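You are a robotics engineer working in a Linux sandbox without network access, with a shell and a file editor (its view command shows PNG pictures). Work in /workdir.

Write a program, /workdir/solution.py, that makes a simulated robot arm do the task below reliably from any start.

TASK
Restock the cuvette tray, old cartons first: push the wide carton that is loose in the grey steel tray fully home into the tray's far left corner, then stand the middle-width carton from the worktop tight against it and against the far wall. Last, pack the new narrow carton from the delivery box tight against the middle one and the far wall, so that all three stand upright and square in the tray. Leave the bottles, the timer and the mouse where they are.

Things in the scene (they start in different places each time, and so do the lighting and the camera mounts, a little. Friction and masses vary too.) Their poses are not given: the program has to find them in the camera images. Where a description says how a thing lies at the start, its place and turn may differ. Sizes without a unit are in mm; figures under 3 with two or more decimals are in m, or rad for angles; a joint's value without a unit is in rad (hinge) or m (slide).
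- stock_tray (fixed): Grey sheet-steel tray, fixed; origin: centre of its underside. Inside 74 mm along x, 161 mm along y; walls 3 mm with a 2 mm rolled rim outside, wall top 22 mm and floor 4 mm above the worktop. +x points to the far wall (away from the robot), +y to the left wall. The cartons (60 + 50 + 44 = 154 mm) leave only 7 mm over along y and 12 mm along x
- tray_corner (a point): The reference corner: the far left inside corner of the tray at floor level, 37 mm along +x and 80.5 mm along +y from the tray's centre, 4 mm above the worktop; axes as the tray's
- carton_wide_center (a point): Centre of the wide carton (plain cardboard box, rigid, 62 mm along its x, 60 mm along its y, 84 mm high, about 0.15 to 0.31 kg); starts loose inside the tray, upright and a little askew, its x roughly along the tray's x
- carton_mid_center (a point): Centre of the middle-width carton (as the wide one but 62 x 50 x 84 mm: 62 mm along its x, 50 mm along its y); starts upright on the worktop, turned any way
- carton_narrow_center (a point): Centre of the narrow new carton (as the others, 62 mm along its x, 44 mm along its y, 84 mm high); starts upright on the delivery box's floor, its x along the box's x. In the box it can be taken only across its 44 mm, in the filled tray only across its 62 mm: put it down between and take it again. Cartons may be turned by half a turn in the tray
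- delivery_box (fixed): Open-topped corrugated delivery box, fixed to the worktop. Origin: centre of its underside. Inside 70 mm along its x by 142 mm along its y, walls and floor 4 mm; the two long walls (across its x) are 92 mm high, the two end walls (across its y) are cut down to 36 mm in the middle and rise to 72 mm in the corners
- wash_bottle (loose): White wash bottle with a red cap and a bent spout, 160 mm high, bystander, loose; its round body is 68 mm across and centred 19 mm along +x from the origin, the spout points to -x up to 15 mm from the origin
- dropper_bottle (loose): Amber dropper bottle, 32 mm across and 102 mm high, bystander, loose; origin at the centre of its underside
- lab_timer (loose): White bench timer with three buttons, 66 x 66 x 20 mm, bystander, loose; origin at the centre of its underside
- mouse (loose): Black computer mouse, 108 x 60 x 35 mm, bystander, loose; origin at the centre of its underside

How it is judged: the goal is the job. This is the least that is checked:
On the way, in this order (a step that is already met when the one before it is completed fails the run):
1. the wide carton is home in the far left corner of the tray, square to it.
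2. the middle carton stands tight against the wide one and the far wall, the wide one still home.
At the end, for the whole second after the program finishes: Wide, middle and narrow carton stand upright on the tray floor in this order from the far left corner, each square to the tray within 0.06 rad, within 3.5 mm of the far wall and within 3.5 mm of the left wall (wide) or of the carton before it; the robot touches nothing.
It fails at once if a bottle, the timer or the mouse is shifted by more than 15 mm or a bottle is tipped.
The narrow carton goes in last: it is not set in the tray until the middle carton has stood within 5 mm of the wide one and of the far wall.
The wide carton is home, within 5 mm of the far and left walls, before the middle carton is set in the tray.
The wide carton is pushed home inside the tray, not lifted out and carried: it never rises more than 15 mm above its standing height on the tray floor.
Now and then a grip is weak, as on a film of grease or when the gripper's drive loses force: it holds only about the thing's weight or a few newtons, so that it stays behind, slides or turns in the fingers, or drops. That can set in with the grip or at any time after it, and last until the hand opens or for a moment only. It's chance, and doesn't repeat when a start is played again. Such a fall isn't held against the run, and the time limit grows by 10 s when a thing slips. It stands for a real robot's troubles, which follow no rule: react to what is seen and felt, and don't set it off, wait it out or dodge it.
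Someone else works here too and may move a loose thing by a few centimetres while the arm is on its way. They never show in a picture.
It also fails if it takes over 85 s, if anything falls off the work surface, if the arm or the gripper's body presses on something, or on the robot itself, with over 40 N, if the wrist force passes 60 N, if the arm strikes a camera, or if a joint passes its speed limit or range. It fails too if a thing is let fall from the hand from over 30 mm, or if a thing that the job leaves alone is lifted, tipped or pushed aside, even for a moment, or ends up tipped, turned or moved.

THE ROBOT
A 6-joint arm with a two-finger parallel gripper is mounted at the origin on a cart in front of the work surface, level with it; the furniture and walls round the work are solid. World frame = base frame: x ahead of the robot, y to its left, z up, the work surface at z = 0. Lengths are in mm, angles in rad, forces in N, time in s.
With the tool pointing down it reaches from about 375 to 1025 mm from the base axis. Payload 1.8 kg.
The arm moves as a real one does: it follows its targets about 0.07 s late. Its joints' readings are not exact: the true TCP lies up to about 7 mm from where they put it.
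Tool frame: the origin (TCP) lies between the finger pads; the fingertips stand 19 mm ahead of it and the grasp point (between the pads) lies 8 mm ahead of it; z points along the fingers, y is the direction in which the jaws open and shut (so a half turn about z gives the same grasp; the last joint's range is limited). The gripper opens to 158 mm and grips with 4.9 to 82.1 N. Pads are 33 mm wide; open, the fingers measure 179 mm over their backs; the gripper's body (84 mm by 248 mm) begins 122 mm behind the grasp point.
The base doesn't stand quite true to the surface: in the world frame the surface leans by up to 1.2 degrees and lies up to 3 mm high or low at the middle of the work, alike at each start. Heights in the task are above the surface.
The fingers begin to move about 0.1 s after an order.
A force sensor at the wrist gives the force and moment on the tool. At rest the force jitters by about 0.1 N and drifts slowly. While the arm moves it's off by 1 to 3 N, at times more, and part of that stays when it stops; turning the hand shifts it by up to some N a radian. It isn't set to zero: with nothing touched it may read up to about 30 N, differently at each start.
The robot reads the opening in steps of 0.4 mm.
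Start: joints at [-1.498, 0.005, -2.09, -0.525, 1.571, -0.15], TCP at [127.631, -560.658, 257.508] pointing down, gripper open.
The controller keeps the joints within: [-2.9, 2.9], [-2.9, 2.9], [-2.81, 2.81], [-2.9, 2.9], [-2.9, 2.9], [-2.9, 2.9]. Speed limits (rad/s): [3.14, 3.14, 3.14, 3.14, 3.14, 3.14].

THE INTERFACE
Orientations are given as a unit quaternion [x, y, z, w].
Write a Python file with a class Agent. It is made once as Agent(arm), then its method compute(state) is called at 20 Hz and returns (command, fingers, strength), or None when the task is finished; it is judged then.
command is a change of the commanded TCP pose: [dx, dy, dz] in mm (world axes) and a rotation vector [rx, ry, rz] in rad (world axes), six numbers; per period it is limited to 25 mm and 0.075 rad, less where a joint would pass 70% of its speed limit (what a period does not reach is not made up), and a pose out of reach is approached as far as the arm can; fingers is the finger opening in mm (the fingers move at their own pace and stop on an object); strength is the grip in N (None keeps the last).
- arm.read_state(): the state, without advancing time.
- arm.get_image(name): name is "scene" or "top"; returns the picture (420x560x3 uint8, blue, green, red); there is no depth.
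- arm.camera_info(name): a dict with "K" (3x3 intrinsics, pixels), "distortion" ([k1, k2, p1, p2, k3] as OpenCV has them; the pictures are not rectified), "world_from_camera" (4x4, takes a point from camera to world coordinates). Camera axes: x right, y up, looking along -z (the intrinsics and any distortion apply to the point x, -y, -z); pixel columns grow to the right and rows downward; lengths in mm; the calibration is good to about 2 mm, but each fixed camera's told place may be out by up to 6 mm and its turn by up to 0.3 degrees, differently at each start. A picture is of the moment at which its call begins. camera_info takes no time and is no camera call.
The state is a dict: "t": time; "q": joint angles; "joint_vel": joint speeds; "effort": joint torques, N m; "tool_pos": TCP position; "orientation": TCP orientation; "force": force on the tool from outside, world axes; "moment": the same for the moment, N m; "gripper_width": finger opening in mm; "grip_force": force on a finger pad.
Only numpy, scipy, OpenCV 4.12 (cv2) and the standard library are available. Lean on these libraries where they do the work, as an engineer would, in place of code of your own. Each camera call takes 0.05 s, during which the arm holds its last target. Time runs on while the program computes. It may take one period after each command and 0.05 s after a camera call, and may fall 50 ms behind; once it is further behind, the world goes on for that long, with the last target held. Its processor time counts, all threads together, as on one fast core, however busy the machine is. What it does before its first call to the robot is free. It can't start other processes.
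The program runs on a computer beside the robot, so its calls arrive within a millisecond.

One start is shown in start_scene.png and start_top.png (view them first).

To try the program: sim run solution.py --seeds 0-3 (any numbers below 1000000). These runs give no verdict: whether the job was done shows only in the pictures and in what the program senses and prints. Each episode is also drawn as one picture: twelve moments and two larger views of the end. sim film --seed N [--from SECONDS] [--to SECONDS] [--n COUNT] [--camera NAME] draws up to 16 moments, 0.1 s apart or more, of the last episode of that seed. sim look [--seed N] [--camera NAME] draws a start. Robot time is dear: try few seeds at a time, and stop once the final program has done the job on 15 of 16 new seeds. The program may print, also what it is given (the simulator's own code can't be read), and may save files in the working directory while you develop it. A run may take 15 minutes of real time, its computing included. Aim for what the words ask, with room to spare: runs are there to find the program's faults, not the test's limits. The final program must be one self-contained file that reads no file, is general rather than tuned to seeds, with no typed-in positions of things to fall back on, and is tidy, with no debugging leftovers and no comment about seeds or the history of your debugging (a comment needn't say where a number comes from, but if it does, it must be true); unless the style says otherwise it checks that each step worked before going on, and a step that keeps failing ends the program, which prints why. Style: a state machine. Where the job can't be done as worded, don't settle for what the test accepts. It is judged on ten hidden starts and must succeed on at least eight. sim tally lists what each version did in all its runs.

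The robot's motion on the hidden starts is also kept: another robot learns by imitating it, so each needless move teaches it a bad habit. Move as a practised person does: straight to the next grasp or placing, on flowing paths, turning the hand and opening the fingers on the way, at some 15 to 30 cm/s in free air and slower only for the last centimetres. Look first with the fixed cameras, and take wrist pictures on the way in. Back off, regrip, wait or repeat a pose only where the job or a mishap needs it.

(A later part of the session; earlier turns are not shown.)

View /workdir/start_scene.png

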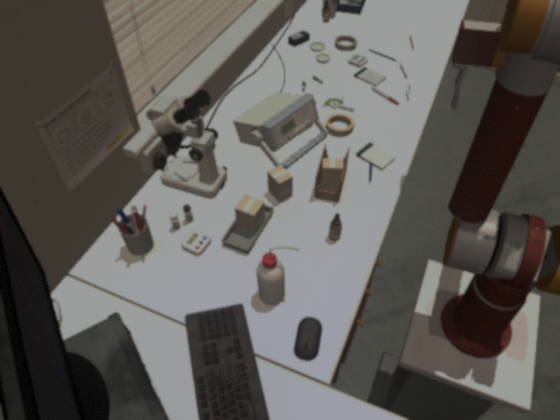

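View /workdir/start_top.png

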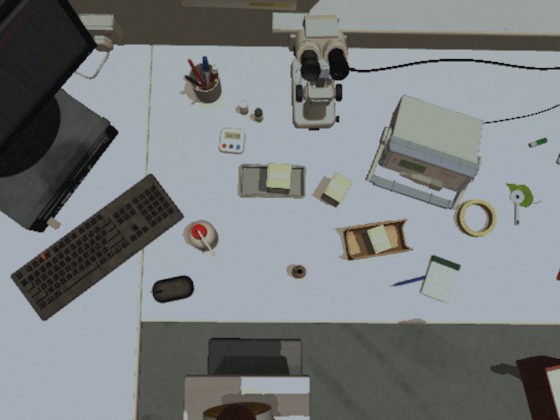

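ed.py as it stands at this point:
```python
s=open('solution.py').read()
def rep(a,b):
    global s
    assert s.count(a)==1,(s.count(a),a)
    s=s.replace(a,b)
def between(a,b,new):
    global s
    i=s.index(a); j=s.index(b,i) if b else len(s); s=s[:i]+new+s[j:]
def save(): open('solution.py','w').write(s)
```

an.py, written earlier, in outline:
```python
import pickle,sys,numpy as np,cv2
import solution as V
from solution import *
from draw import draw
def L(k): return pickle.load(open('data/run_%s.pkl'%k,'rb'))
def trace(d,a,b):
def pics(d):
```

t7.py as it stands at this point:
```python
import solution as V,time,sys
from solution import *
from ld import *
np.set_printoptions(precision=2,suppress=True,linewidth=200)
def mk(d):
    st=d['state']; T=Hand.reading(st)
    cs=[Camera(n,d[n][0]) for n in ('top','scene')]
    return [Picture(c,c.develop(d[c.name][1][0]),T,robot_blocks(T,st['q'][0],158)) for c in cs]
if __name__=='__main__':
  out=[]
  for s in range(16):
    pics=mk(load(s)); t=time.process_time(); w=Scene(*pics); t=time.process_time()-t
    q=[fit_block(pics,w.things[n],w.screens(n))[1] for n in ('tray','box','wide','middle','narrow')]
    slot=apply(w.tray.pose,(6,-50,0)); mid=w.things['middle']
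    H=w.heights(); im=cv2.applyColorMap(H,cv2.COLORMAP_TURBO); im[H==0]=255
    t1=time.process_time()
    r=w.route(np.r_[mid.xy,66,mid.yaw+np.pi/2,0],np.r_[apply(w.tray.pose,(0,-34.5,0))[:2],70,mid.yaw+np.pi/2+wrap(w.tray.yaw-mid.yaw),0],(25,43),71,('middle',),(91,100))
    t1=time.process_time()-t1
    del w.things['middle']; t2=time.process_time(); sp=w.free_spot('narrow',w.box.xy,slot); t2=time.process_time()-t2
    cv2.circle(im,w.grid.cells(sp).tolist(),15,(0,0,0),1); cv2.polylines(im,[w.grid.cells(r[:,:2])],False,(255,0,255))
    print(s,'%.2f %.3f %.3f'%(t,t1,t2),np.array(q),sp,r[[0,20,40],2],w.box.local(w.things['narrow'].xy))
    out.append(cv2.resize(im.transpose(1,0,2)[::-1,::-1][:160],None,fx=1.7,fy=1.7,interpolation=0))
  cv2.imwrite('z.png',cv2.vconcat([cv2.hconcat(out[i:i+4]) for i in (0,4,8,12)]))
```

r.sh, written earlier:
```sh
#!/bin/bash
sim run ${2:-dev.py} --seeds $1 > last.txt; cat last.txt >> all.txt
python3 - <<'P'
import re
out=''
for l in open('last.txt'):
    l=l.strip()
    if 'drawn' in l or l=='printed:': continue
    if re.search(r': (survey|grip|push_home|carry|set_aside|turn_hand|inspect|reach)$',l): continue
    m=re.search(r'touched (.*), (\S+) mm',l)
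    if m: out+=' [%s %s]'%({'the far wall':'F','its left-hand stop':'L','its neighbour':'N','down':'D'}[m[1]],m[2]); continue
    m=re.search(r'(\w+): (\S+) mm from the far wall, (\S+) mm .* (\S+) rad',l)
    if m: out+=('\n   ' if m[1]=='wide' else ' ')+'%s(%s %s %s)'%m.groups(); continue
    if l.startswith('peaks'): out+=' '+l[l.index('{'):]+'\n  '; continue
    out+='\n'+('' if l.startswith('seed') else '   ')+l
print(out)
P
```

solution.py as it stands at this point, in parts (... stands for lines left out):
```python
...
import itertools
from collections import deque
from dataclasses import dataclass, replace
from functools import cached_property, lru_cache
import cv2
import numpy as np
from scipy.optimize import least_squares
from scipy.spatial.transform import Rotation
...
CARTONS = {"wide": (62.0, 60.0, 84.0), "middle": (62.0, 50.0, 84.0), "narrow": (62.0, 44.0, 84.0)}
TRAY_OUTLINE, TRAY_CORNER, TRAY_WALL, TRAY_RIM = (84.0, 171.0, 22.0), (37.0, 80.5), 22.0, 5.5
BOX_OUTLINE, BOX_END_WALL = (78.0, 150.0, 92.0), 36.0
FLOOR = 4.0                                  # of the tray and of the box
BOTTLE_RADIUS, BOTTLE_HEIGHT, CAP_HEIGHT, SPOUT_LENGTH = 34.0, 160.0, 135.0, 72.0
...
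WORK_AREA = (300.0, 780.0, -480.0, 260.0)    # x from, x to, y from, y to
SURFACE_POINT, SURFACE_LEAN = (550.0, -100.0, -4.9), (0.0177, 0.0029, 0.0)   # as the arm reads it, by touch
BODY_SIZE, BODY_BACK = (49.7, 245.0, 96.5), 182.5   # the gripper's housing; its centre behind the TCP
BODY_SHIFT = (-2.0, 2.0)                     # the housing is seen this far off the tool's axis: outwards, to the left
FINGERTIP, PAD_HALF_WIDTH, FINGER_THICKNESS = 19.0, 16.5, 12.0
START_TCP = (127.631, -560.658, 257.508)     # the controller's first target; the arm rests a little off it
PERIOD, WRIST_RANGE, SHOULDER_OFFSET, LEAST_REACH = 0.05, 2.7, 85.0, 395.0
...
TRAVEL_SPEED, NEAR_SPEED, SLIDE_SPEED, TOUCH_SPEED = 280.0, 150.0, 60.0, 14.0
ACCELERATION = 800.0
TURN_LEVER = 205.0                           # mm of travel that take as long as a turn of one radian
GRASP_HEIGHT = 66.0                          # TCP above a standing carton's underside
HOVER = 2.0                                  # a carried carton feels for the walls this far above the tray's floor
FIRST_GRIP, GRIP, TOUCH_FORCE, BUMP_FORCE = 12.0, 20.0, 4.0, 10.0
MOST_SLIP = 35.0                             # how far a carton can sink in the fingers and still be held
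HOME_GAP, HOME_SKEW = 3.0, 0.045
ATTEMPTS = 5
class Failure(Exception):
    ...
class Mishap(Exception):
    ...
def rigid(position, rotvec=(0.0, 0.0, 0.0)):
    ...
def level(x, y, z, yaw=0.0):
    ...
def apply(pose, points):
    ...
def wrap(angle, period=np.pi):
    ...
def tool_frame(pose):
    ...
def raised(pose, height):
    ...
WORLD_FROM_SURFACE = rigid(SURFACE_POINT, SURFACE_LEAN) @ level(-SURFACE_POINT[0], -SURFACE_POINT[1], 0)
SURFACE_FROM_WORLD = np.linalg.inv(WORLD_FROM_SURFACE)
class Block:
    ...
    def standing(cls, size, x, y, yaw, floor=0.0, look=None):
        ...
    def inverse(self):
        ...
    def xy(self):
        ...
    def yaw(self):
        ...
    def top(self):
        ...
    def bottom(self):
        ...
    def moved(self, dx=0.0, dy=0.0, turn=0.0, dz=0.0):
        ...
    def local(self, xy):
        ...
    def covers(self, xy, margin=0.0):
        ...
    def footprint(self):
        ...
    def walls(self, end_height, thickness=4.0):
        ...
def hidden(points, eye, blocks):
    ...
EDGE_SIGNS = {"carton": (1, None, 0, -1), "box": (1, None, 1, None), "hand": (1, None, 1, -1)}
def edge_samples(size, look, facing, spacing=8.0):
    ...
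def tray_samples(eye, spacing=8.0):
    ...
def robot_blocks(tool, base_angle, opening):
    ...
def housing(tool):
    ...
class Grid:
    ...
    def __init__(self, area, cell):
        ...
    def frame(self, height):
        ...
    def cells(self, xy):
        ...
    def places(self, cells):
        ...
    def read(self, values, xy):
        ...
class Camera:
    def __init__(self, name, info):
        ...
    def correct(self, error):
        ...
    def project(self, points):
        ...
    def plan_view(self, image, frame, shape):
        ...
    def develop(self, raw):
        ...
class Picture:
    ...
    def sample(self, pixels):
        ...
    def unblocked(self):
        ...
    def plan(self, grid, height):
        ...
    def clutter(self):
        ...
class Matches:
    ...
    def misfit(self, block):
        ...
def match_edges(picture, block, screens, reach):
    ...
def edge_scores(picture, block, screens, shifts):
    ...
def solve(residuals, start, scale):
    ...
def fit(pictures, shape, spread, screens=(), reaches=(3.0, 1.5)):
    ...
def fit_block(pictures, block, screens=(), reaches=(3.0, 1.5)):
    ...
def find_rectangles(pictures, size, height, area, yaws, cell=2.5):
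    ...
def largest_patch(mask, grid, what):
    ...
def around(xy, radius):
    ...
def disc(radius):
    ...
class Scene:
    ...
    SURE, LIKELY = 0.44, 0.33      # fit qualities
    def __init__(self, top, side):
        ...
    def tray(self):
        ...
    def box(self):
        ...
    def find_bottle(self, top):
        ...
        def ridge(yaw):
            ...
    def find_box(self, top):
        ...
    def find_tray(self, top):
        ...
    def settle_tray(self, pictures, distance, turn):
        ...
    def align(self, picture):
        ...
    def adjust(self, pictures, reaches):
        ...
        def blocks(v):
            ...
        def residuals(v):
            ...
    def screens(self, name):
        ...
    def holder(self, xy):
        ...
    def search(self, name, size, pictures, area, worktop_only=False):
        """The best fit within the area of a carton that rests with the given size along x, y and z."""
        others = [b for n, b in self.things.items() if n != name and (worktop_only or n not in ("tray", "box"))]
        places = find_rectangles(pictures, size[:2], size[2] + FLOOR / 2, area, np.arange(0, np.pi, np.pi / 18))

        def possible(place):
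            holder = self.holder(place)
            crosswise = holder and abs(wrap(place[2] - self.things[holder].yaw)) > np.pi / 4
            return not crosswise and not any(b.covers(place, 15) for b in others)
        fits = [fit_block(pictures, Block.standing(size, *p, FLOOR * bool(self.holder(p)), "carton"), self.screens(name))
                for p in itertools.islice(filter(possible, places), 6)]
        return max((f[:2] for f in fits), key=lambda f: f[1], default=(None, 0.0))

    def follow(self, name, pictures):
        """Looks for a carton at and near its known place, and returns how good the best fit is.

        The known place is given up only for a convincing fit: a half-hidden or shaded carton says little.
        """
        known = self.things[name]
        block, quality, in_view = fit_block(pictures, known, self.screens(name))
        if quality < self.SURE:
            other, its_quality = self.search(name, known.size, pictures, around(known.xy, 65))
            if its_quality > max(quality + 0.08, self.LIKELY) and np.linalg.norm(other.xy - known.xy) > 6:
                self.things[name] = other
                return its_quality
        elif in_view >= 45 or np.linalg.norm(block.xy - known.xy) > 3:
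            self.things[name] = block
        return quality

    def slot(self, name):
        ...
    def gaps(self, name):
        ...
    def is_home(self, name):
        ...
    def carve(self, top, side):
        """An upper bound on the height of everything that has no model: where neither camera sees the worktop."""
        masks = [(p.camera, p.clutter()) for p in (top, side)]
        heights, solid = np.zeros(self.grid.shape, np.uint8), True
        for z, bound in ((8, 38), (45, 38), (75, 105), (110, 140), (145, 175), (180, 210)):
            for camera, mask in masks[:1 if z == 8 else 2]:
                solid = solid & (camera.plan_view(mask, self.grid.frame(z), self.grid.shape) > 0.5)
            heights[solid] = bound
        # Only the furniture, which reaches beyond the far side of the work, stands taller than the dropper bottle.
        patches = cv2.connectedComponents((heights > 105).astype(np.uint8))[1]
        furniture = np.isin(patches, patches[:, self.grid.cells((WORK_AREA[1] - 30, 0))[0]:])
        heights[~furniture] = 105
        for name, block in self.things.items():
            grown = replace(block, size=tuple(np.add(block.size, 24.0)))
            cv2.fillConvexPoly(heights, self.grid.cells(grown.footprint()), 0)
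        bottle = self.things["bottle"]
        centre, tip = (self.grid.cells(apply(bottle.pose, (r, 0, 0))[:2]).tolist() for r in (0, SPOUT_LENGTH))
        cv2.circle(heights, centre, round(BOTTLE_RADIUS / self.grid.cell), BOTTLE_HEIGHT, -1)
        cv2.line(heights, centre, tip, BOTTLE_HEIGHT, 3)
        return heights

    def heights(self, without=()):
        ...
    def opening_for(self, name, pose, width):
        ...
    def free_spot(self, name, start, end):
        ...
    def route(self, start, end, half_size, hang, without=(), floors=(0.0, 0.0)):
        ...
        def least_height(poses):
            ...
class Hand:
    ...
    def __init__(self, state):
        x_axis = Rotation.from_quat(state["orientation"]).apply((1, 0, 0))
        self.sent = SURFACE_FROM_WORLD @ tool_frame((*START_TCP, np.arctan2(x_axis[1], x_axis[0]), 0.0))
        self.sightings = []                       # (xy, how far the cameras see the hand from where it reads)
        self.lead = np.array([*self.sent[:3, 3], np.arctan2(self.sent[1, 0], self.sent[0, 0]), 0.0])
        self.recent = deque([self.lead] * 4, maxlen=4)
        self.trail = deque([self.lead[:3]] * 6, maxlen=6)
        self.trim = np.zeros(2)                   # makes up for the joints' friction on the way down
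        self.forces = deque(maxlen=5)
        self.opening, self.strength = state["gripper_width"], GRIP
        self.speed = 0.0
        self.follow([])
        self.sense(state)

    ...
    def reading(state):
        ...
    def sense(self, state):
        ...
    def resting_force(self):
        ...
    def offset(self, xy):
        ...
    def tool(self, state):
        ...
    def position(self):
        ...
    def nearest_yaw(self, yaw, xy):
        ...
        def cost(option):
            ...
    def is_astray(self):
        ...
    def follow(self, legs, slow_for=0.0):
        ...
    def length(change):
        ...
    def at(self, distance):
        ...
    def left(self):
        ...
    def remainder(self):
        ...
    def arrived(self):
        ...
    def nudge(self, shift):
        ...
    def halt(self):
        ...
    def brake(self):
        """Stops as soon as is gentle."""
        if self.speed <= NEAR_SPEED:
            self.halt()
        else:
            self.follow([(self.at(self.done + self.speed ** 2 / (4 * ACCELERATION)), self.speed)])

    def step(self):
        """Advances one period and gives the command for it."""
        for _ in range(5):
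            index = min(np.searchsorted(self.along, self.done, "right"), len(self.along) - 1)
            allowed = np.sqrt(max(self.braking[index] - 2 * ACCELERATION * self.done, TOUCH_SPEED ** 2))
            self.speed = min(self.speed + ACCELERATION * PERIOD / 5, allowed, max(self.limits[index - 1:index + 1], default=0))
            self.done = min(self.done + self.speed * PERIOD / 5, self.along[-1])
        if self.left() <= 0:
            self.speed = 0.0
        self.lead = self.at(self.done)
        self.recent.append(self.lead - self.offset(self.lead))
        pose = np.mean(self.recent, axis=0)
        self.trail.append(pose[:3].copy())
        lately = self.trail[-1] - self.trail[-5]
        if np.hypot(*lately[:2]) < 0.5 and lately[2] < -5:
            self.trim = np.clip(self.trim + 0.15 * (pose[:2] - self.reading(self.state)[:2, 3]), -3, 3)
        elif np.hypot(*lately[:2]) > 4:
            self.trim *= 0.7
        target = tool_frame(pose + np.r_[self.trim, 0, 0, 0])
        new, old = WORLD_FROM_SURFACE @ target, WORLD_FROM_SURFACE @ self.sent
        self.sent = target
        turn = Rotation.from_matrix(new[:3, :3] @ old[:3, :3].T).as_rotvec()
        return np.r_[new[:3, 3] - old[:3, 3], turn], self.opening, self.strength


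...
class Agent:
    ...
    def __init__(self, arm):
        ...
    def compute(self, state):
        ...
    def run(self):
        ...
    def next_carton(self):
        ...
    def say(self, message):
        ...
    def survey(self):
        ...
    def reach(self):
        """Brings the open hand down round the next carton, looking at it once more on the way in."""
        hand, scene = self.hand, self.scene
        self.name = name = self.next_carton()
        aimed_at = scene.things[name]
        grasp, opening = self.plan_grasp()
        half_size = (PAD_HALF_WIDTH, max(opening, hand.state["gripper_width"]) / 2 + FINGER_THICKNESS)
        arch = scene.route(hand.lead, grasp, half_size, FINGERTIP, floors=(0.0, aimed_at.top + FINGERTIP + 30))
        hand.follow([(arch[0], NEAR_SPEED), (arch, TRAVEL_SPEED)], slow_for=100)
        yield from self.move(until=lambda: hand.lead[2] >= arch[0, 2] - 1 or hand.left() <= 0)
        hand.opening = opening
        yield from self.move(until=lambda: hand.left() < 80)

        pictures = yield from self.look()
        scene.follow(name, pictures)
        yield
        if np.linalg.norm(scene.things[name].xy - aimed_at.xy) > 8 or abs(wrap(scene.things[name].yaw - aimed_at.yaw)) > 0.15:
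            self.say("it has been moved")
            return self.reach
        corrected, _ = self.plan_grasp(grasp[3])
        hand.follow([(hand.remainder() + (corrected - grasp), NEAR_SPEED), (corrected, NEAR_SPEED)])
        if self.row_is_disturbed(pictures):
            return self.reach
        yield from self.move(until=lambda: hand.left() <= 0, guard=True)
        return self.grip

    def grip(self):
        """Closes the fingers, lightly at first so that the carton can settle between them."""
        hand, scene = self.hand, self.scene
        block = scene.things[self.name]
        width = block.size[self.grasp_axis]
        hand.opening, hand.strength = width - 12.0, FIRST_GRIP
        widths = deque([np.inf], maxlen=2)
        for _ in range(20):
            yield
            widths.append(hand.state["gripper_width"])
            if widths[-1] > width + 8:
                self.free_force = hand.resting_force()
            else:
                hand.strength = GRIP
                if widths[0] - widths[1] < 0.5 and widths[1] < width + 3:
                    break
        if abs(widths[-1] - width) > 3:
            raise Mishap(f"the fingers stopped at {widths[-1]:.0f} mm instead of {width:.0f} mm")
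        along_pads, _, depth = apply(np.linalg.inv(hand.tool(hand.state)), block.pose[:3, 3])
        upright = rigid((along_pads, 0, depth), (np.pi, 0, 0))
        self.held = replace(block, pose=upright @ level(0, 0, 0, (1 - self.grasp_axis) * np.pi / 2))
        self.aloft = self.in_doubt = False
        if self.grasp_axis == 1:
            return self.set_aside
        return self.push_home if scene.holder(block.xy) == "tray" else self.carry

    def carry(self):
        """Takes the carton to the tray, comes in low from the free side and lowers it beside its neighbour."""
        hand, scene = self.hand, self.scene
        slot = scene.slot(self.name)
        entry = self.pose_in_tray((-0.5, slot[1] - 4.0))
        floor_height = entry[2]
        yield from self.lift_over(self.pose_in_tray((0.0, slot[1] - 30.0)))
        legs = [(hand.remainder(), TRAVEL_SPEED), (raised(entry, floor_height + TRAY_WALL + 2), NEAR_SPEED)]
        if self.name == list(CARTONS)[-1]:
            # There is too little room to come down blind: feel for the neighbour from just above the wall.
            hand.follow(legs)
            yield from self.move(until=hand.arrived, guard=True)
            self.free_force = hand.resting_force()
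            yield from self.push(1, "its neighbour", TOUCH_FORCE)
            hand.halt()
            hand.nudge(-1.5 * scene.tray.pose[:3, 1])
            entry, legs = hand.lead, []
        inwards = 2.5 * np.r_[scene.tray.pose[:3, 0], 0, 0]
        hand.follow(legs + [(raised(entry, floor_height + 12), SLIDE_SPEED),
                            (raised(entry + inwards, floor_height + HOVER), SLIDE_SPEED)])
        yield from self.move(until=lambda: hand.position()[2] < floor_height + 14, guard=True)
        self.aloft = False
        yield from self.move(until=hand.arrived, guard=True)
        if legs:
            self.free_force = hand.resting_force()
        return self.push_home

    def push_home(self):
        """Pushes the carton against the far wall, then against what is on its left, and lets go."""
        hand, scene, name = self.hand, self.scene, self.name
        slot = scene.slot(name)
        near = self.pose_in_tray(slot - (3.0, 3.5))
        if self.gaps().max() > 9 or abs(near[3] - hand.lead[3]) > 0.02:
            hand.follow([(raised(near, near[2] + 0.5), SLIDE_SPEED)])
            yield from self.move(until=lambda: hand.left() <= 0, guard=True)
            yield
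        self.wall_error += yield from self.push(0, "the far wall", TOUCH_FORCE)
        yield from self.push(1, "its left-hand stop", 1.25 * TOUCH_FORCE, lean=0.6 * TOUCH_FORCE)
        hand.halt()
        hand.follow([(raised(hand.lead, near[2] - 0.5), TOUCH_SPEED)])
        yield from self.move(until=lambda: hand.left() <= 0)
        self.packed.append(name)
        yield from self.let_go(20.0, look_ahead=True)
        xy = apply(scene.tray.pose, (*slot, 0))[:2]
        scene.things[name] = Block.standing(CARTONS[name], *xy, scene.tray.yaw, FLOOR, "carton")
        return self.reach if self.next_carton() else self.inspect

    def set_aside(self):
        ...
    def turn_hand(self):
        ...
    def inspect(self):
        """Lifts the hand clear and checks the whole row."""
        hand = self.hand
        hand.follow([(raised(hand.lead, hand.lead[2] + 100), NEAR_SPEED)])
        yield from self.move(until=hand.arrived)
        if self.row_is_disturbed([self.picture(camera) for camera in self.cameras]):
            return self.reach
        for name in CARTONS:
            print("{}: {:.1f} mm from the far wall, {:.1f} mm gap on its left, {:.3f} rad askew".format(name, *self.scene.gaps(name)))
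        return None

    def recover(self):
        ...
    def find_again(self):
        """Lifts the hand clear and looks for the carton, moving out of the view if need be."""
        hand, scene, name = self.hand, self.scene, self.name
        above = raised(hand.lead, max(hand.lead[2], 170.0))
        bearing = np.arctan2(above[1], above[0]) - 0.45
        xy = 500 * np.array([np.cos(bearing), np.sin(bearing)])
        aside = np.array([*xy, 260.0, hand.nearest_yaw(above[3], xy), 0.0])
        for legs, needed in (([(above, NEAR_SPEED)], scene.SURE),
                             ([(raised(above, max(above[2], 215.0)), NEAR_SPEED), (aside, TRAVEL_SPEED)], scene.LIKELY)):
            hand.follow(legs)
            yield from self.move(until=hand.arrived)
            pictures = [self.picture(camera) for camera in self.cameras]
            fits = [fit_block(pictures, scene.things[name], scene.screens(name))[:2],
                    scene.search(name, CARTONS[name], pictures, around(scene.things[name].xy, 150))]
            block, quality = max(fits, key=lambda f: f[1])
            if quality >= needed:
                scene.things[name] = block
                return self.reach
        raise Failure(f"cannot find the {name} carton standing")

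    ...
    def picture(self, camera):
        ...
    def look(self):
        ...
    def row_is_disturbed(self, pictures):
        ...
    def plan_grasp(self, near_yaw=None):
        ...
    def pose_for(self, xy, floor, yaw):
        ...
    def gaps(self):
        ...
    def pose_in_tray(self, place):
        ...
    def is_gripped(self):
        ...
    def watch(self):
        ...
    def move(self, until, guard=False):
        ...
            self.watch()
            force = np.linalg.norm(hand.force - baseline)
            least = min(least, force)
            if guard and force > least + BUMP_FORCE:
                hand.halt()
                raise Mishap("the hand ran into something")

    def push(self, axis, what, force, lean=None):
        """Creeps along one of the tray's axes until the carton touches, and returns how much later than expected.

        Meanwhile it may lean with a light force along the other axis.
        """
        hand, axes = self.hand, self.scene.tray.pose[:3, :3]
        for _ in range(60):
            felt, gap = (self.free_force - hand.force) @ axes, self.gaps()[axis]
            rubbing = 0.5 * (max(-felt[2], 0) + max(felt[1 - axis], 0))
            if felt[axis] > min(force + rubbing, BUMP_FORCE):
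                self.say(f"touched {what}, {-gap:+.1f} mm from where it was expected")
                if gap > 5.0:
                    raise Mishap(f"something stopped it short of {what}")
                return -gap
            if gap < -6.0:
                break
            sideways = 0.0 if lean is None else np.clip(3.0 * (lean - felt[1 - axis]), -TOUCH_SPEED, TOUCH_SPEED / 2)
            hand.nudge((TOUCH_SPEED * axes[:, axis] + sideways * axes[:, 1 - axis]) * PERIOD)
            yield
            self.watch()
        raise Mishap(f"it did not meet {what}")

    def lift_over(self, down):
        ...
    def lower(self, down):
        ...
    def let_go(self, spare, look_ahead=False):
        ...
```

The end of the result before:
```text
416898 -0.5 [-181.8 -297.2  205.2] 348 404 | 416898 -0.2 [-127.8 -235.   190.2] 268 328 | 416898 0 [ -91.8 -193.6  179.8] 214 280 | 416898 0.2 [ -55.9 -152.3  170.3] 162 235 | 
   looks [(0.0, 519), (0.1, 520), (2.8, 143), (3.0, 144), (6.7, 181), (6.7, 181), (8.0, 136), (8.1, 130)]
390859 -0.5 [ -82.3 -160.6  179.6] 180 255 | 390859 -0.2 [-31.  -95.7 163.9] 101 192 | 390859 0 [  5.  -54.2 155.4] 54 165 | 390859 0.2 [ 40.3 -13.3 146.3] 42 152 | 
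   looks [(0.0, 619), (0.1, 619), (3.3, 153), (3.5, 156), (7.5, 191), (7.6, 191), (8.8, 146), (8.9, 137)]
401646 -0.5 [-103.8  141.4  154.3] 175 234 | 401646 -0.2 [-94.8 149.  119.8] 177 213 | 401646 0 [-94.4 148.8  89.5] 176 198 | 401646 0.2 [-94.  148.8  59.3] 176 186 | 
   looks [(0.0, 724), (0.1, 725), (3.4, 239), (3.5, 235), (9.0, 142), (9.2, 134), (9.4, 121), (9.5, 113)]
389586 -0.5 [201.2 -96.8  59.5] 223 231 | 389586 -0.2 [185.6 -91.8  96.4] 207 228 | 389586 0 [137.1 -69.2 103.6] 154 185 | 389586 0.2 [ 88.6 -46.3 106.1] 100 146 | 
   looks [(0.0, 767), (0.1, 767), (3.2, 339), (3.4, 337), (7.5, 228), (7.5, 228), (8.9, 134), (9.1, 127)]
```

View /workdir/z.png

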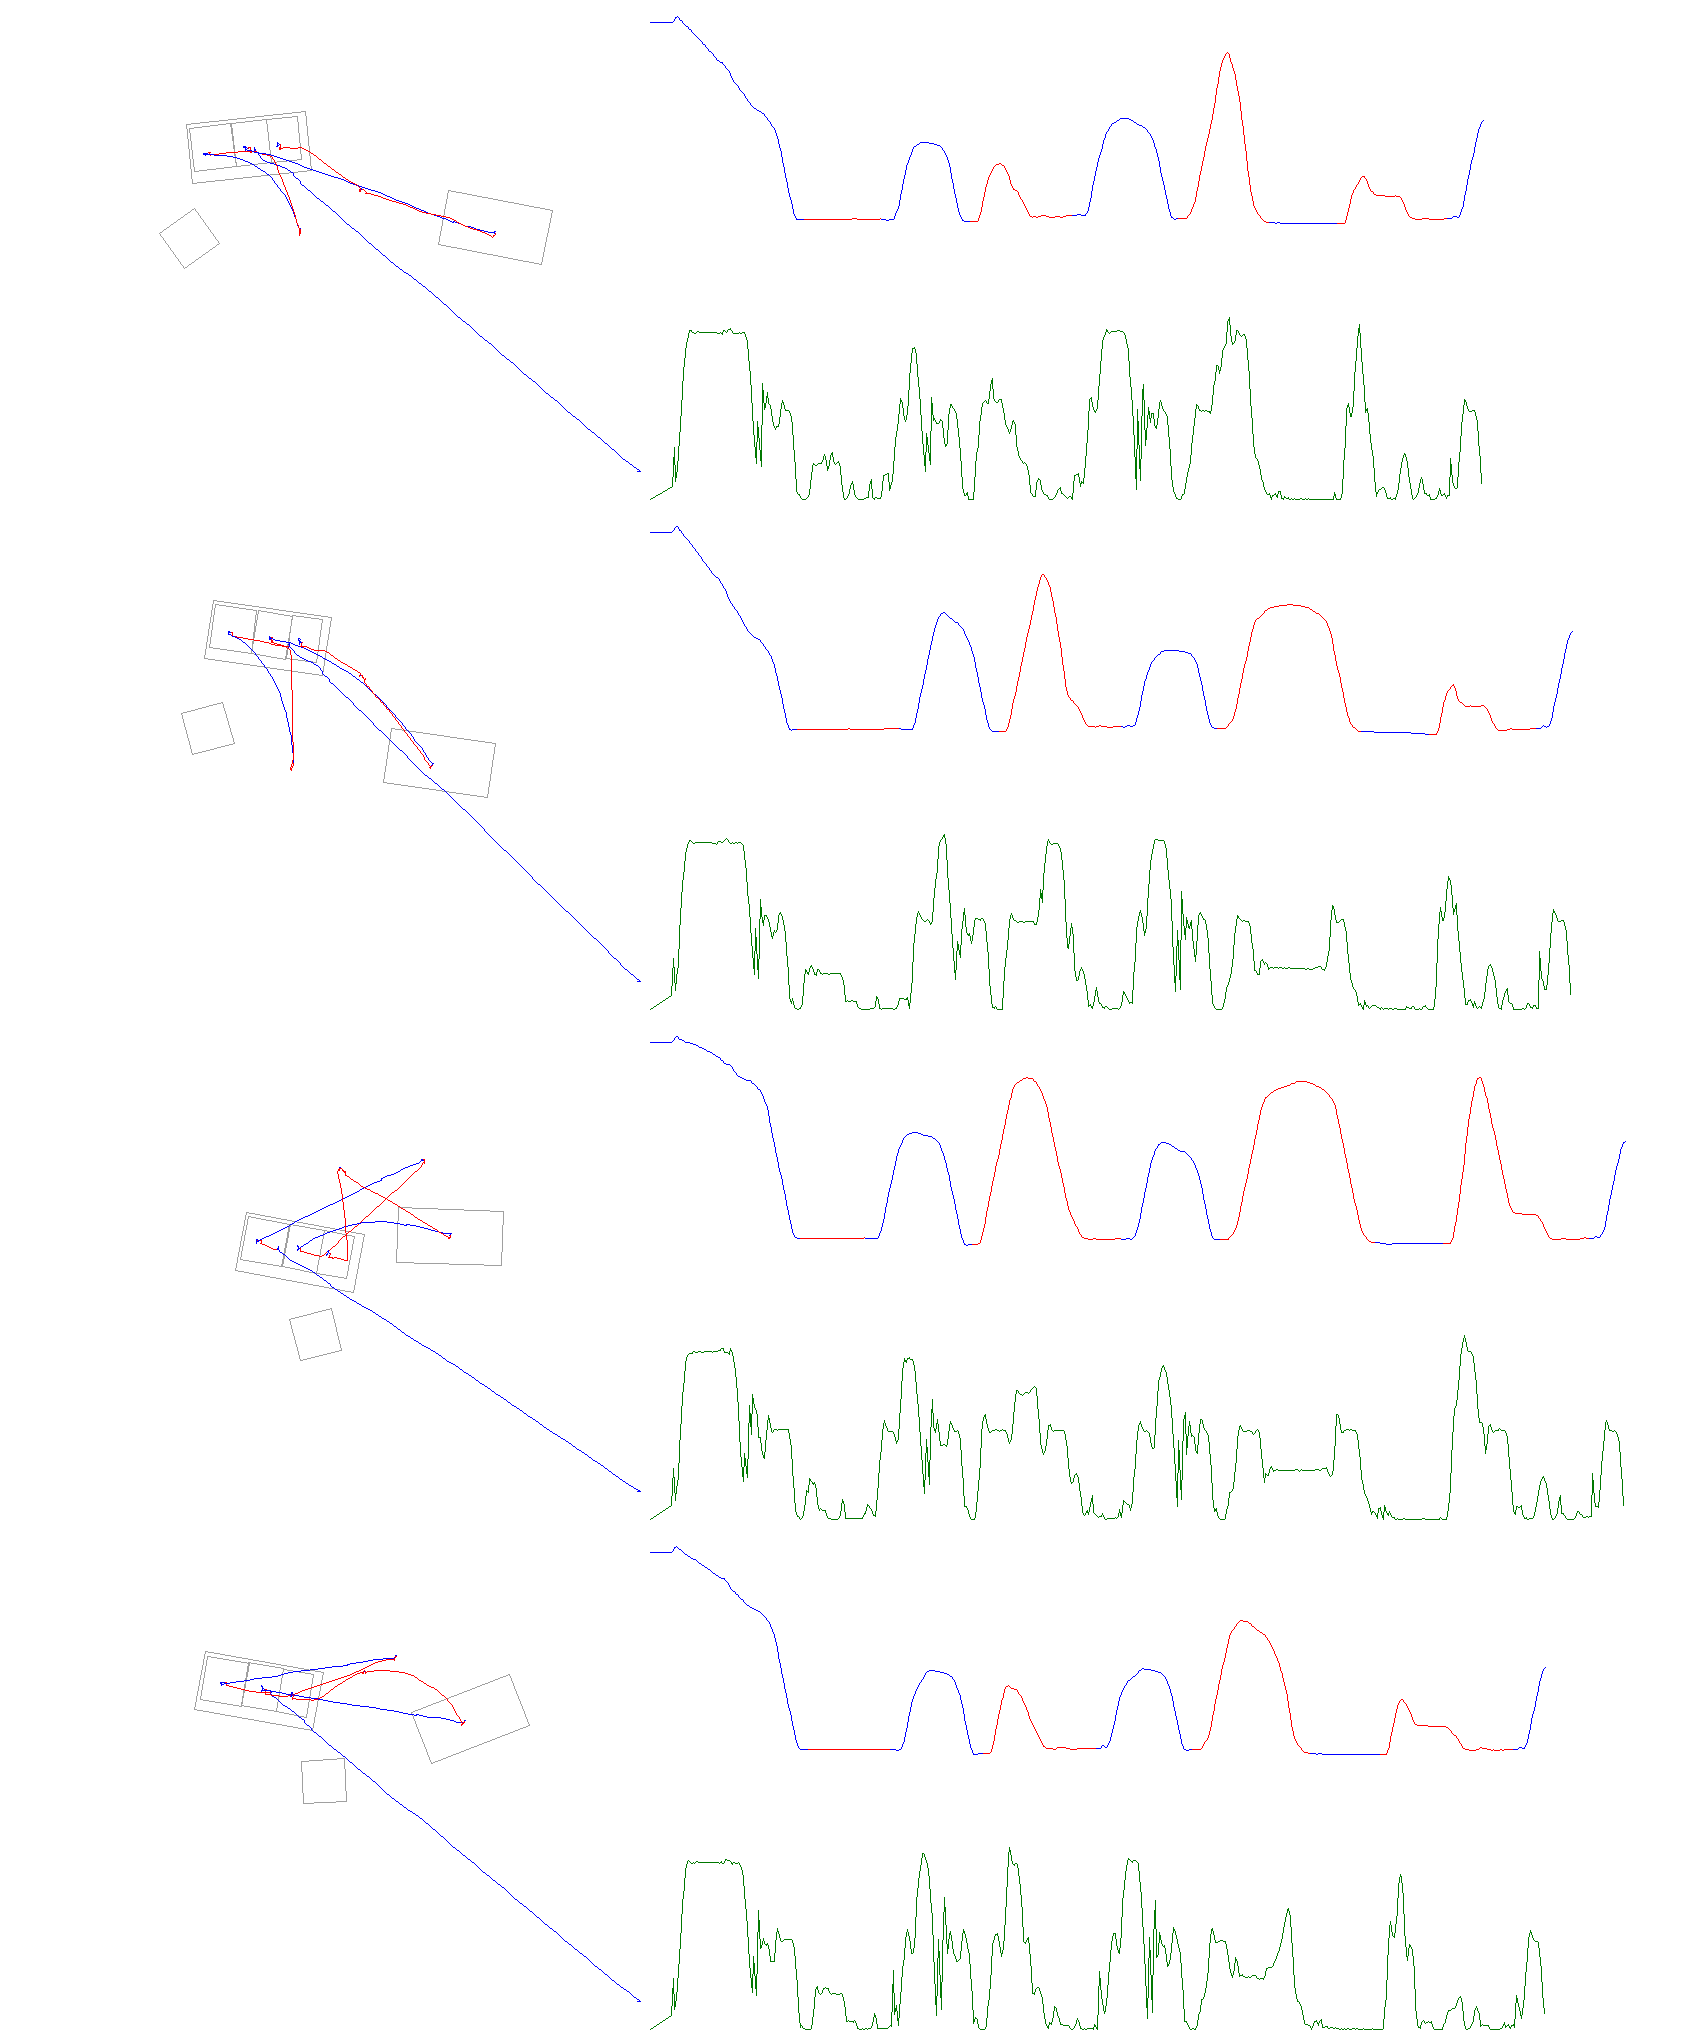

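```bash
cd /workdir; python3 - <<'E'
from ed import *
# impossible fits
between('''        others = [b for n, b in self.things.items() if n != name and (worktop''','''    def follow(self, name''','''        taken = [b for n, b in self.things.items() if n != name and (worktop_only or n not in ("tray", "box"))]

        def resting(place):
            return Block.standing(size, *place, FLOOR * bool(self.holder(place)), "carton")

        def possible(block, overlap):
            holder = self.holder(block.xy)
            if holder and abs(wrap(block.yaw - self.things[holder].yaw)) > np.pi / 4:
                return False
            core = replace(block, size=tuple(np.subtract(size, 2 * overlap))).footprint().astype(np.float32)
            return not any(cv2.intersectConvexConvex(core, b.footprint().astype(np.float32))[0] for b in taken)
        places = find_rectangles(pictures, size[:2], size[2] + FLOOR / 2, area, np.arange(0, np.pi, np.pi / 18))
        guesses = itertools.islice((b for b in map(resting, places) if possible(b, 10.0)), 6)
        fits = [fit_block(pictures, guess, self.screens(name))[:2] for guess in guesses]
        return max((f for f in fits if possible(f[0], 3.0)), key=lambda f: f[1], default=(None, 0.0))

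''')
rep('''        if self.speed <= NEAR_SPEED:
            self.halt()''','''        if self.speed <= SLIDE_SPEED:
            self.halt()''')
rep('''        self.trim = np.zeros(2)                   # makes''','''        self.tilt = np.array(SURFACE_LEAN)        # the hand starts square to the base, not to the surface
        self.trim = np.zeros(2)                   # makes''')
rep('''        target = tool_frame(pose + np.r_[self.trim, 0, 0, 0])
''','''        self.tilt *= 0.9
        target = tool_frame(pose + np.r_[self.trim, 0, 0, 0])
        target[:3, :3] = cv2.Rodrigues(-self.tilt)[0] @ target[:3, :3]
''')
between('''        half_size = (PAD_HALF_WIDTH, max(opening''','''    def grip(self)''','''        half_size = (PAD_HALF_WIDTH, max(opening, hand.state["gripper_width"]) / 2 + FINGER_THICKNESS)
        brink = aimed_at.top + FINGERTIP            # below this the fingers are beside the carton
        arch = scene.route(hand.lead, grasp, half_size, FINGERTIP, floors=(0.0, brink + 30))
        hand.follow([(arch[0], NEAR_SPEED), (arch, TRAVEL_SPEED), (raised(grasp, brink + 20), NEAR_SPEED)], slow_for=110)
        yield from self.move(until=lambda: hand.lead[2] >= arch[0, 2] - 1 or hand.left() <= 0)
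        hand.opening = opening
        yield from self.move(until=lambda: hand.left() < 90 and np.linalg.norm(hand.position() - aimed_at.pose[:3, 3]) < 150)

        pictures = yield from self.look()
        confirmed = scene.follow(name, pictures) >= scene.LIKELY
        if self.row_is_disturbed(pictures):
            return self.reach
        if np.linalg.norm(scene.things[name].xy - aimed_at.xy) > 8 or abs(wrap(scene.things[name].yaw - aimed_at.yaw)) > 0.15:
            self.say("it has been moved")
            return self.reach
        corrected, _ = self.plan_grasp(grasp[3])
        legs = [(hand.remainder() + (corrected - grasp), NEAR_SPEED)]
        if not confirmed:
            legs += [(raised(corrected, brink + 3), NEAR_SPEED), (raised(corrected, brink - 9), SLIDE_SPEED)]
        hand.follow(legs + [(corrected, NEAR_SPEED)])
        yield from self.move(until=lambda: hand.left() <= 0, guard=True)
        return self.grip

''')
between('''        yield from self.move(until=lambda: hand.position()[2] < floor_height + 14''','''        return self.push_home

    def push_home''','''        yield from self.move(until=lambda: hand.position()[2] < floor_height + 14, guard=True)
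        self.aloft = False
        baseline = hand.resting_force()
        yield from self.move(until=lambda: hand.arrived() or hand.force[2] - baseline[2] > 2 * TOUCH_FORCE)
        if not hand.arrived():
            # Inside the walls, what it meets is the floor: it has sunk a little in the fingers.
            hand.halt()
            self.held = self.held.moved(dz=hand.position()[2] - floor_height)
            hand.nudge((0.0, 0.0, HOVER))
        if legs:
            self.free_force = baseline
''')
rep('''            rubbing = 0.5 * (max(-felt[2], 0) + max(felt[1 - axis], 0))
            if felt[axis] > min(force + rubbing, BUMP_FORCE):
                self.say(''','''            rubbing = (0.3 if gap < 1.5 else 0.7) * (max(-felt[2], 0) + max(felt[1 - axis], 0))
            if felt[axis] > min(TOUCH_FORCE + rubbing, BUMP_FORCE):
                hand.halt()
                self.say(''')
rep('def push(self, axis, what, force, lean=None)','def push(self, axis, what, lean=None)')
rep('''"its neighbour", TOUCH_FORCE)
            hand.halt()
''','''"its neighbour")
''')
rep('"the far wall", TOUCH_FORCE)','"the far wall")')
rep('''"its left-hand stop", 1.25 * TOUCH_FORCE, lean=0.6 * TOUCH_FORCE)
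        hand.halt()
''','''"its left-hand stop", lean=0.6 * TOUCH_FORCE)
''')
between('''        """Lifts the hand clear and checks the whole row."""''','''        if self.row_is_disturbed([self.picture''','''        """Withdraws the hand and checks the whole row."""
        yield from self.withdraw()
''')
between('''        above = raised(hand.lead, max(hand.lead[2], 170.0))''','''            pictures = [self.picture(camera) for camera in self.cameras]
            fits''','''        hand.follow([(raised(hand.lead, max(hand.lead[2], 170.0)), NEAR_SPEED)])
        for move, needed in ((self.move(until=hand.arrived), scene.SURE), (self.withdraw(), scene.LIKELY)):
            yield from move
''')
rep('''    def push(self, axis''','''    def withdraw(self):
        """Takes the empty hand up and to the right, out of both cameras' way."""
        hand = self.hand
        bearing = np.arctan2(hand.lead[1], hand.lead[0]) - 0.35
        xy = np.clip(np.hypot(*hand.lead[:2]) - 60, 440, 560) * np.array([np.cos(bearing), np.sin(bearing)])
        aside = np.array([*xy, 230.0, hand.nearest_yaw(hand.lead[3], xy), 0.0])
        arch = self.scene.route(hand.lead, aside, (PAD_HALF_WIDTH, hand.opening / 2 + FINGER_THICKNESS), FINGERTIP)
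        hand.follow([(arch[0], NEAR_SPEED), (arch, TRAVEL_SPEED)])
        yield from self.move(until=hand.arrived)

    def push(self, axis''')
save()
E
cat > t13.py <<'E'
from an import *
import glob,os
rng=np.random.default_rng(0); tot={}
for f in sorted(glob.glob('data/run_*'),key=os.path.getmtime)[-int(sys.argv[1]):]:
    d=pickle.load(open(f,'rb')); P=pics(d); err=dict(d['err'])
    for p in P[:2]: p.camera.correct(np.zeros(6))
    w=Scene(*P[:2]); line=f[9:15]; seen=set()
    for k,(t,ids,bl,r) in enumerate(d['fits']):
        if bl[0][2]!='hand': continue
        name=[m[1] for m in d['msgs'] if m[0]>=t-1e-6][0]
        if name in seen: continue
        seen.add(name); ps=[P[i] for i in ids]
        for n in list(CARTONS)[:list(CARTONS).index(name)]: w.things[n]=Block(*d['things'][n])
        known=Block(*d['fits'][k+1][2][0]) if d['fits'][k+1][3][1]>.4 else w.things[name]
        w.things[name]=known; q=w.follow(name,ps); truth=w.things[name]; mv=np.linalg.norm(truth.xy-known.xy); ok=0;N=6
        for i in range(N):
            a=rng.uniform(0,6.28); r_=rng.uniform(15,35)
            dx=r_*np.array([np.cos(a),np.sin(a)]) if name=='middle' else truth.pose[:2,1]*r_*rng.choice([-1,1])
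            w.things[name]=truth.moved(*dx,rng.uniform(-.4,.4)*(name=='middle')); w.follow(name,ps)
            ok+=np.linalg.norm(w.things[name].xy-truth.xy)<4 and abs(wrap(w.things[name].yaw-truth.yaw))<.12
        w.things[name]=truth
        line+='  %s q%.2f mv%4.1f ok%d'%(name,q,mv,ok)
    print(line)
E
python3 t13.py 12
cat > t14.py <<'E'
from t7 import *
for s in range(16):
    ps=mk(load(s)); w=Scene(*ps); H=w.bystanders; v=ps[0].plan(w.grid,80)
    n,lab,st,c=cv2.connectedComponentsWithStats((H==105).astype(np.uint8)); o=[]
    for i in range(1,n):
        x,y=w.grid.places(c[i])
        if 330<x<740 and -380<y<170 and st[i,4]>4: m=lab==i; o.append('(%d,%d n%d l%.2f w%.2f)'%(x,y,st[i,4],v[...,0][m].min(),(v[...,1]/v[...,0])[m].max()))
    print(s,*o)
E
python3 t14.py
```

```text
391984  wide q0.60 mv 1.1 ok6  middle q0.63 mv 1.1 ok6  narrow q0.48 mv 0.0 ok5
415608  wide q0.59 mv 0.5 ok6  middle q0.40 mv 0.0 ok6  narrow q0.20 mv 0.0 ok0
417577  wide q0.57 mv 0.0 ok6  middle q0.69 mv 0.0 ok6  narrow q0.40 mv 0.0 ok3
415386  wide q0.38 mv 0.0 ok6  middle q0.48 mv 0.0 ok6  narrow q0.41 mv 0.0 ok6
401646  wide q0.54 mv 0.0 ok6  middle q0.60 mv19.1 ok6  narrow q0.41 mv 0.0 ok6
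399763  wide q0.58 mv 0.0 ok6  middle q0.64 mv 0.0 ok6  narrow q0.51 mv 0.0 ok6
390859  wide q0.53 mv 0.0 ok6  middle q0.57 mv 0.0 ok6  narrow q0.36 mv 0.0 ok6
416707  wide q0.52 mv 0.0 ok6  middle q0.57 mv 0.0 ok6  narrow q0.54 mv 0.0 ok6
416898  wide q0.54 mv 0.0 ok6  middle q0.56 mv 0.1 ok6  narrow q0.40 mv 0.0 ok0
404594  wide q0.40 mv 0.0 ok6  middle q0.57 mv 0.0 ok6  narrow q0.44 mv 0.0 ok6
392914  wide q0.47 mv 0.0 ok6  middle q0.53 mv 0.0 ok6  narrow q0.43 mv 0.0 ok0
389586  wide q0.57 mv 0.0 ok6  middle q0.61 mv22.2 ok6  narrow q0.44 mv 0.0 ok6
0 (658,-323 n17 l0.65 w0.01) (431,-117 n68 l0.09 w0.74) (690,125 n16 l0.46 w1.66)
1 (431,-170 n5 l0.61 w0.12) (667,-162 n12 l0.56 w0.11) (693,-143 n9 l0.60 w0.10) (647,-116 n5 l1.00 w-0.01) (475,-79 n85 l0.09 w1.16)
2 (383,-324 n8 l0.59 w0.10) (402,-80 n131 l0.09 w0.88) (437,17 n95 l0.56 w0.11) (728,163 n46 l0.45 w1.92)
3 (719,75 n46 l0.42 w1.94) (448,116 n57 l0.08 w0.78)
4 (696,95 n33 l0.72 w0.86) (479,118 n56 l0.09 w1.22)
5 (699,-176 n17 l0.75 w0.47) (648,-174 n8 l0.78 w0.41) (459,59 n62 l0.08 w1.20)
6 (440,-256 n39 l0.88 w0.24) (722,73 n8 l0.60 w1.42) (440,88 n60 l0.29 w0.59)
7 (423,-94 n67 l0.09 w0.97) (717,123 n31 l0.50 w2.16)
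8 (631,-214 n73 l0.09 w1.38) (698,27 n32 l0.49 w2.35) (482,45 n9 l0.78 w0.52)
9 (657,-178 n67 l0.09 w1.10) (417,-59 n12 l0.70 w0.32) (708,164 n42 l0.71 w0.39)
10 (667,-191 n66 l0.20 w0.79) (716,64 n36 l0.76 w0.23) (486,122 n24 l0.66 w0.08)
11 (416,-280 n234 l0.67 w0.06) (553,-248 n17 l0.48 w0.12) (358,-165 n6 l0.78 w0.00) (339,-149 n16 l0.69 w0.04) (401,-72 n47 l0.68 w0.05) (450,51 n162 l0.08 w0.97) (730,93 n84 l0.36 w1.92)
12 (690,-222 n63 l0.08 w1.28) (468,-91 n11 l0.70 w0.24)
13 (579,-165 n8 l0.56 w0.08) (444,91 n70 l0.30 w0.46)
14 (565,-252 n5 l0.56 w0.08) (428,-47 n71 l0.08 w0.99)
15 (601,-121 n6 l0.85 w0.30) (434,-46 n81 l0.34 w0.61)
```

```bash
cd /workdir; python3 - <<'E'
from ed import *
between('''        # Only the furniture''','''        for name, block in self.things.items():
            grown''','''        # Only the furniture, which reaches beyond the far side of the work, stands taller than the dropper bottle.
        patches = cv2.connectedComponents((heights > 105).astype(np.uint8))[1]
        furniture = np.isin(patches, patches[:, self.grid.cells((WORK_AREA[1] - 30, 0))[0]:]) & (patches > 0)
        heights[(heights > 105) & ~furniture] = 105
        # The dropper bottle is dark; what only seems as tall, and is pale, is a shadow.
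        light, warm, _ = top.plan(self.grid, 80.0).transpose(2, 0, 1)
        patches = cv2.connectedComponents((heights >= 105).astype(np.uint8))[1]
        heights[(patches > 0) & ~np.isin(patches, patches[(light - warm < 0.32) | furniture])] = 38
''')
save()
E
python3 t7.py >/dev/null; ./r.sh 9,12,13,14,15,16
```

View /workdir/z.png

```text

seed 9: ran (32.35 s, 0.6 s of it while the program computed) {'wrist_N': 10.76, 'joint_speed': 0.49}; upsets: ['carton_mid was moved 22 mm at 8.4 s']
   [F -0.5] [L -0.8]
   8.9 s  middle: it has been moved [F +1.2] [L +0.4] [D +0.4] [N -0.1] [F -0.2] [L -0.5]
   wide(0.7 -0.3 -0.001) middle(-0.0 0.3 0.008) narrow(0.3 0.2 0.010)
   log 389586 sightings [[8.2, -2.2, -11.6], [7.5, 0.6, -16.4], [7.2, 0.9, -15.0], [6.5, -2.7, -22.2]]
seed 12: ran (37.71 s, 0.61 s of it while the program computed) {'wrist_N': 11.91, 'joint_speed': 0.43}
   [F -1.1]
   6.8 s  wide: it slipped out of the fingers
   6.8 s  wide: recover
   7.0 s  wide: find_again [F -0.1] [L -0.3]
   14.7 s  middle: it slipped out of the fingers
   14.7 s  middle: recover
   15.1 s  middle: find_again [F -0.9] [L -0.4] [D +0.5] [N +1.8] [F +0.6] [L +1.8]
   wide(0.7 0.0 0.006) middle(0.8 0.5 0.024) narrow(0.1 0.1 0.014)
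   log 396572 sightings [[3.1, -0.8, -19.6], [3.8, -0.7, -21.7], [4.7, -0.2, -13.6], [5.1, -0.1, -16.8], [1.1, -4.0, -19.2]]
seed 13: ran (30.51 s, 0.61 s of it while the program computed) {'wrist_N': 13.62, 'joint_speed': 0.43}; upsets: ['carton_mid was moved 32 mm at 2.7 s']
   [F +0.4] [L +0.2] [F -1.0] [L -4.6] [D +0.0] [N -1.0] [F +0.8] [L -1.0]
   wide(0.1 0.1 0.003) middle(0.8 1.2 0.033) narrow(-0.2 -1.1 0.017)
   log 415751 sightings [[8.6, 0.1, -14.9], [6.2, 3.0, -15.0], [5.1, -4.7, -17.7]]
seed 14: ran (30.85 s, 0.65 s of it while the program computed) {'wrist_N': 24.51, 'joint_speed': 0.43}
   [F +0.3] [L -0.1] [F +0.2] [L -1.9] [D +0.2] [N -1.0] [F -0.6] [L -1.0]
   wide(0.3 -0.2 0.003) middle(0.7 0.5 0.002) narrow(0.2 -0.3 0.002)
   log 391742 sightings [[6.2, 1.3, -9.6], [4.8, 3.5, -14.7], [4.9, -2.3, -7.2]]
seed 15: ran (33.83 s, 0.58 s of it while the program computed) {'wrist_N': 17.87, 'joint_speed': 0.47}
   [F -0.1] [L -0.7] [F -0.5] [L +0.3] [D +0.3] [N -1.3] [F +0.2] [L -1.4]
   wide(0.8 -0.5 -0.008) middle(0.7 0.6 0.003) narrow(0.6 -0.6 0.006)
   log 395505 sightings [[3.0, -4.3, -11.1], [6.3, -3.8, -25.9], [-0.9, 3.1, -14.3]]
seed 16: ran (29.87 s, 0.57 s of it while the program computed) {'wrist_N': 12.89, 'joint_speed': 0.56}; upsets: ['carton_mid was moved 20 mm at 2.6 s']
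   [F +0.6] [L +0.8] [F -1.5] [L -0.8] [D +3.0] [N +1.5] [F +1.0] [L +1.5]
   wide(-0.8 -0.3 -0.005) middle(0.2 1.0 -0.023) narrow(-0.6 -1.2 -0.010)
   log 389437 sightings [[3.7, -2.2, -12.9], [4.3, -3.2, -11.6], [1.5, -4.5, -20.3]]
   6 run
```

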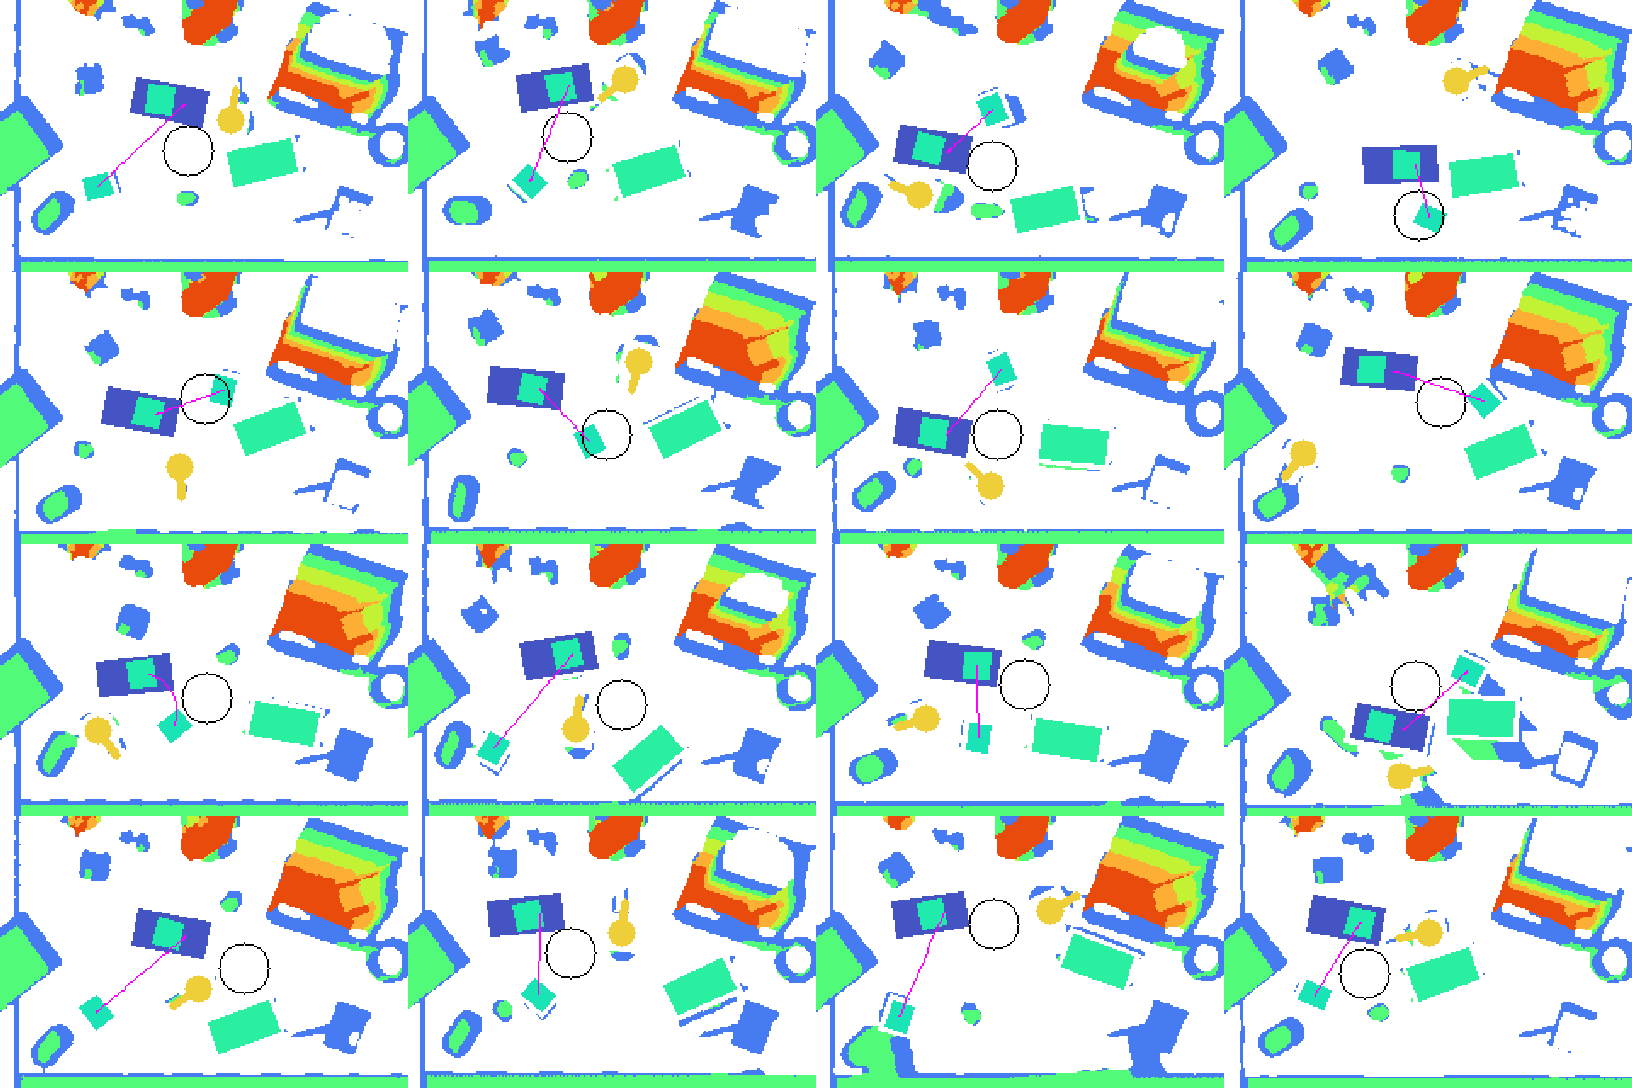

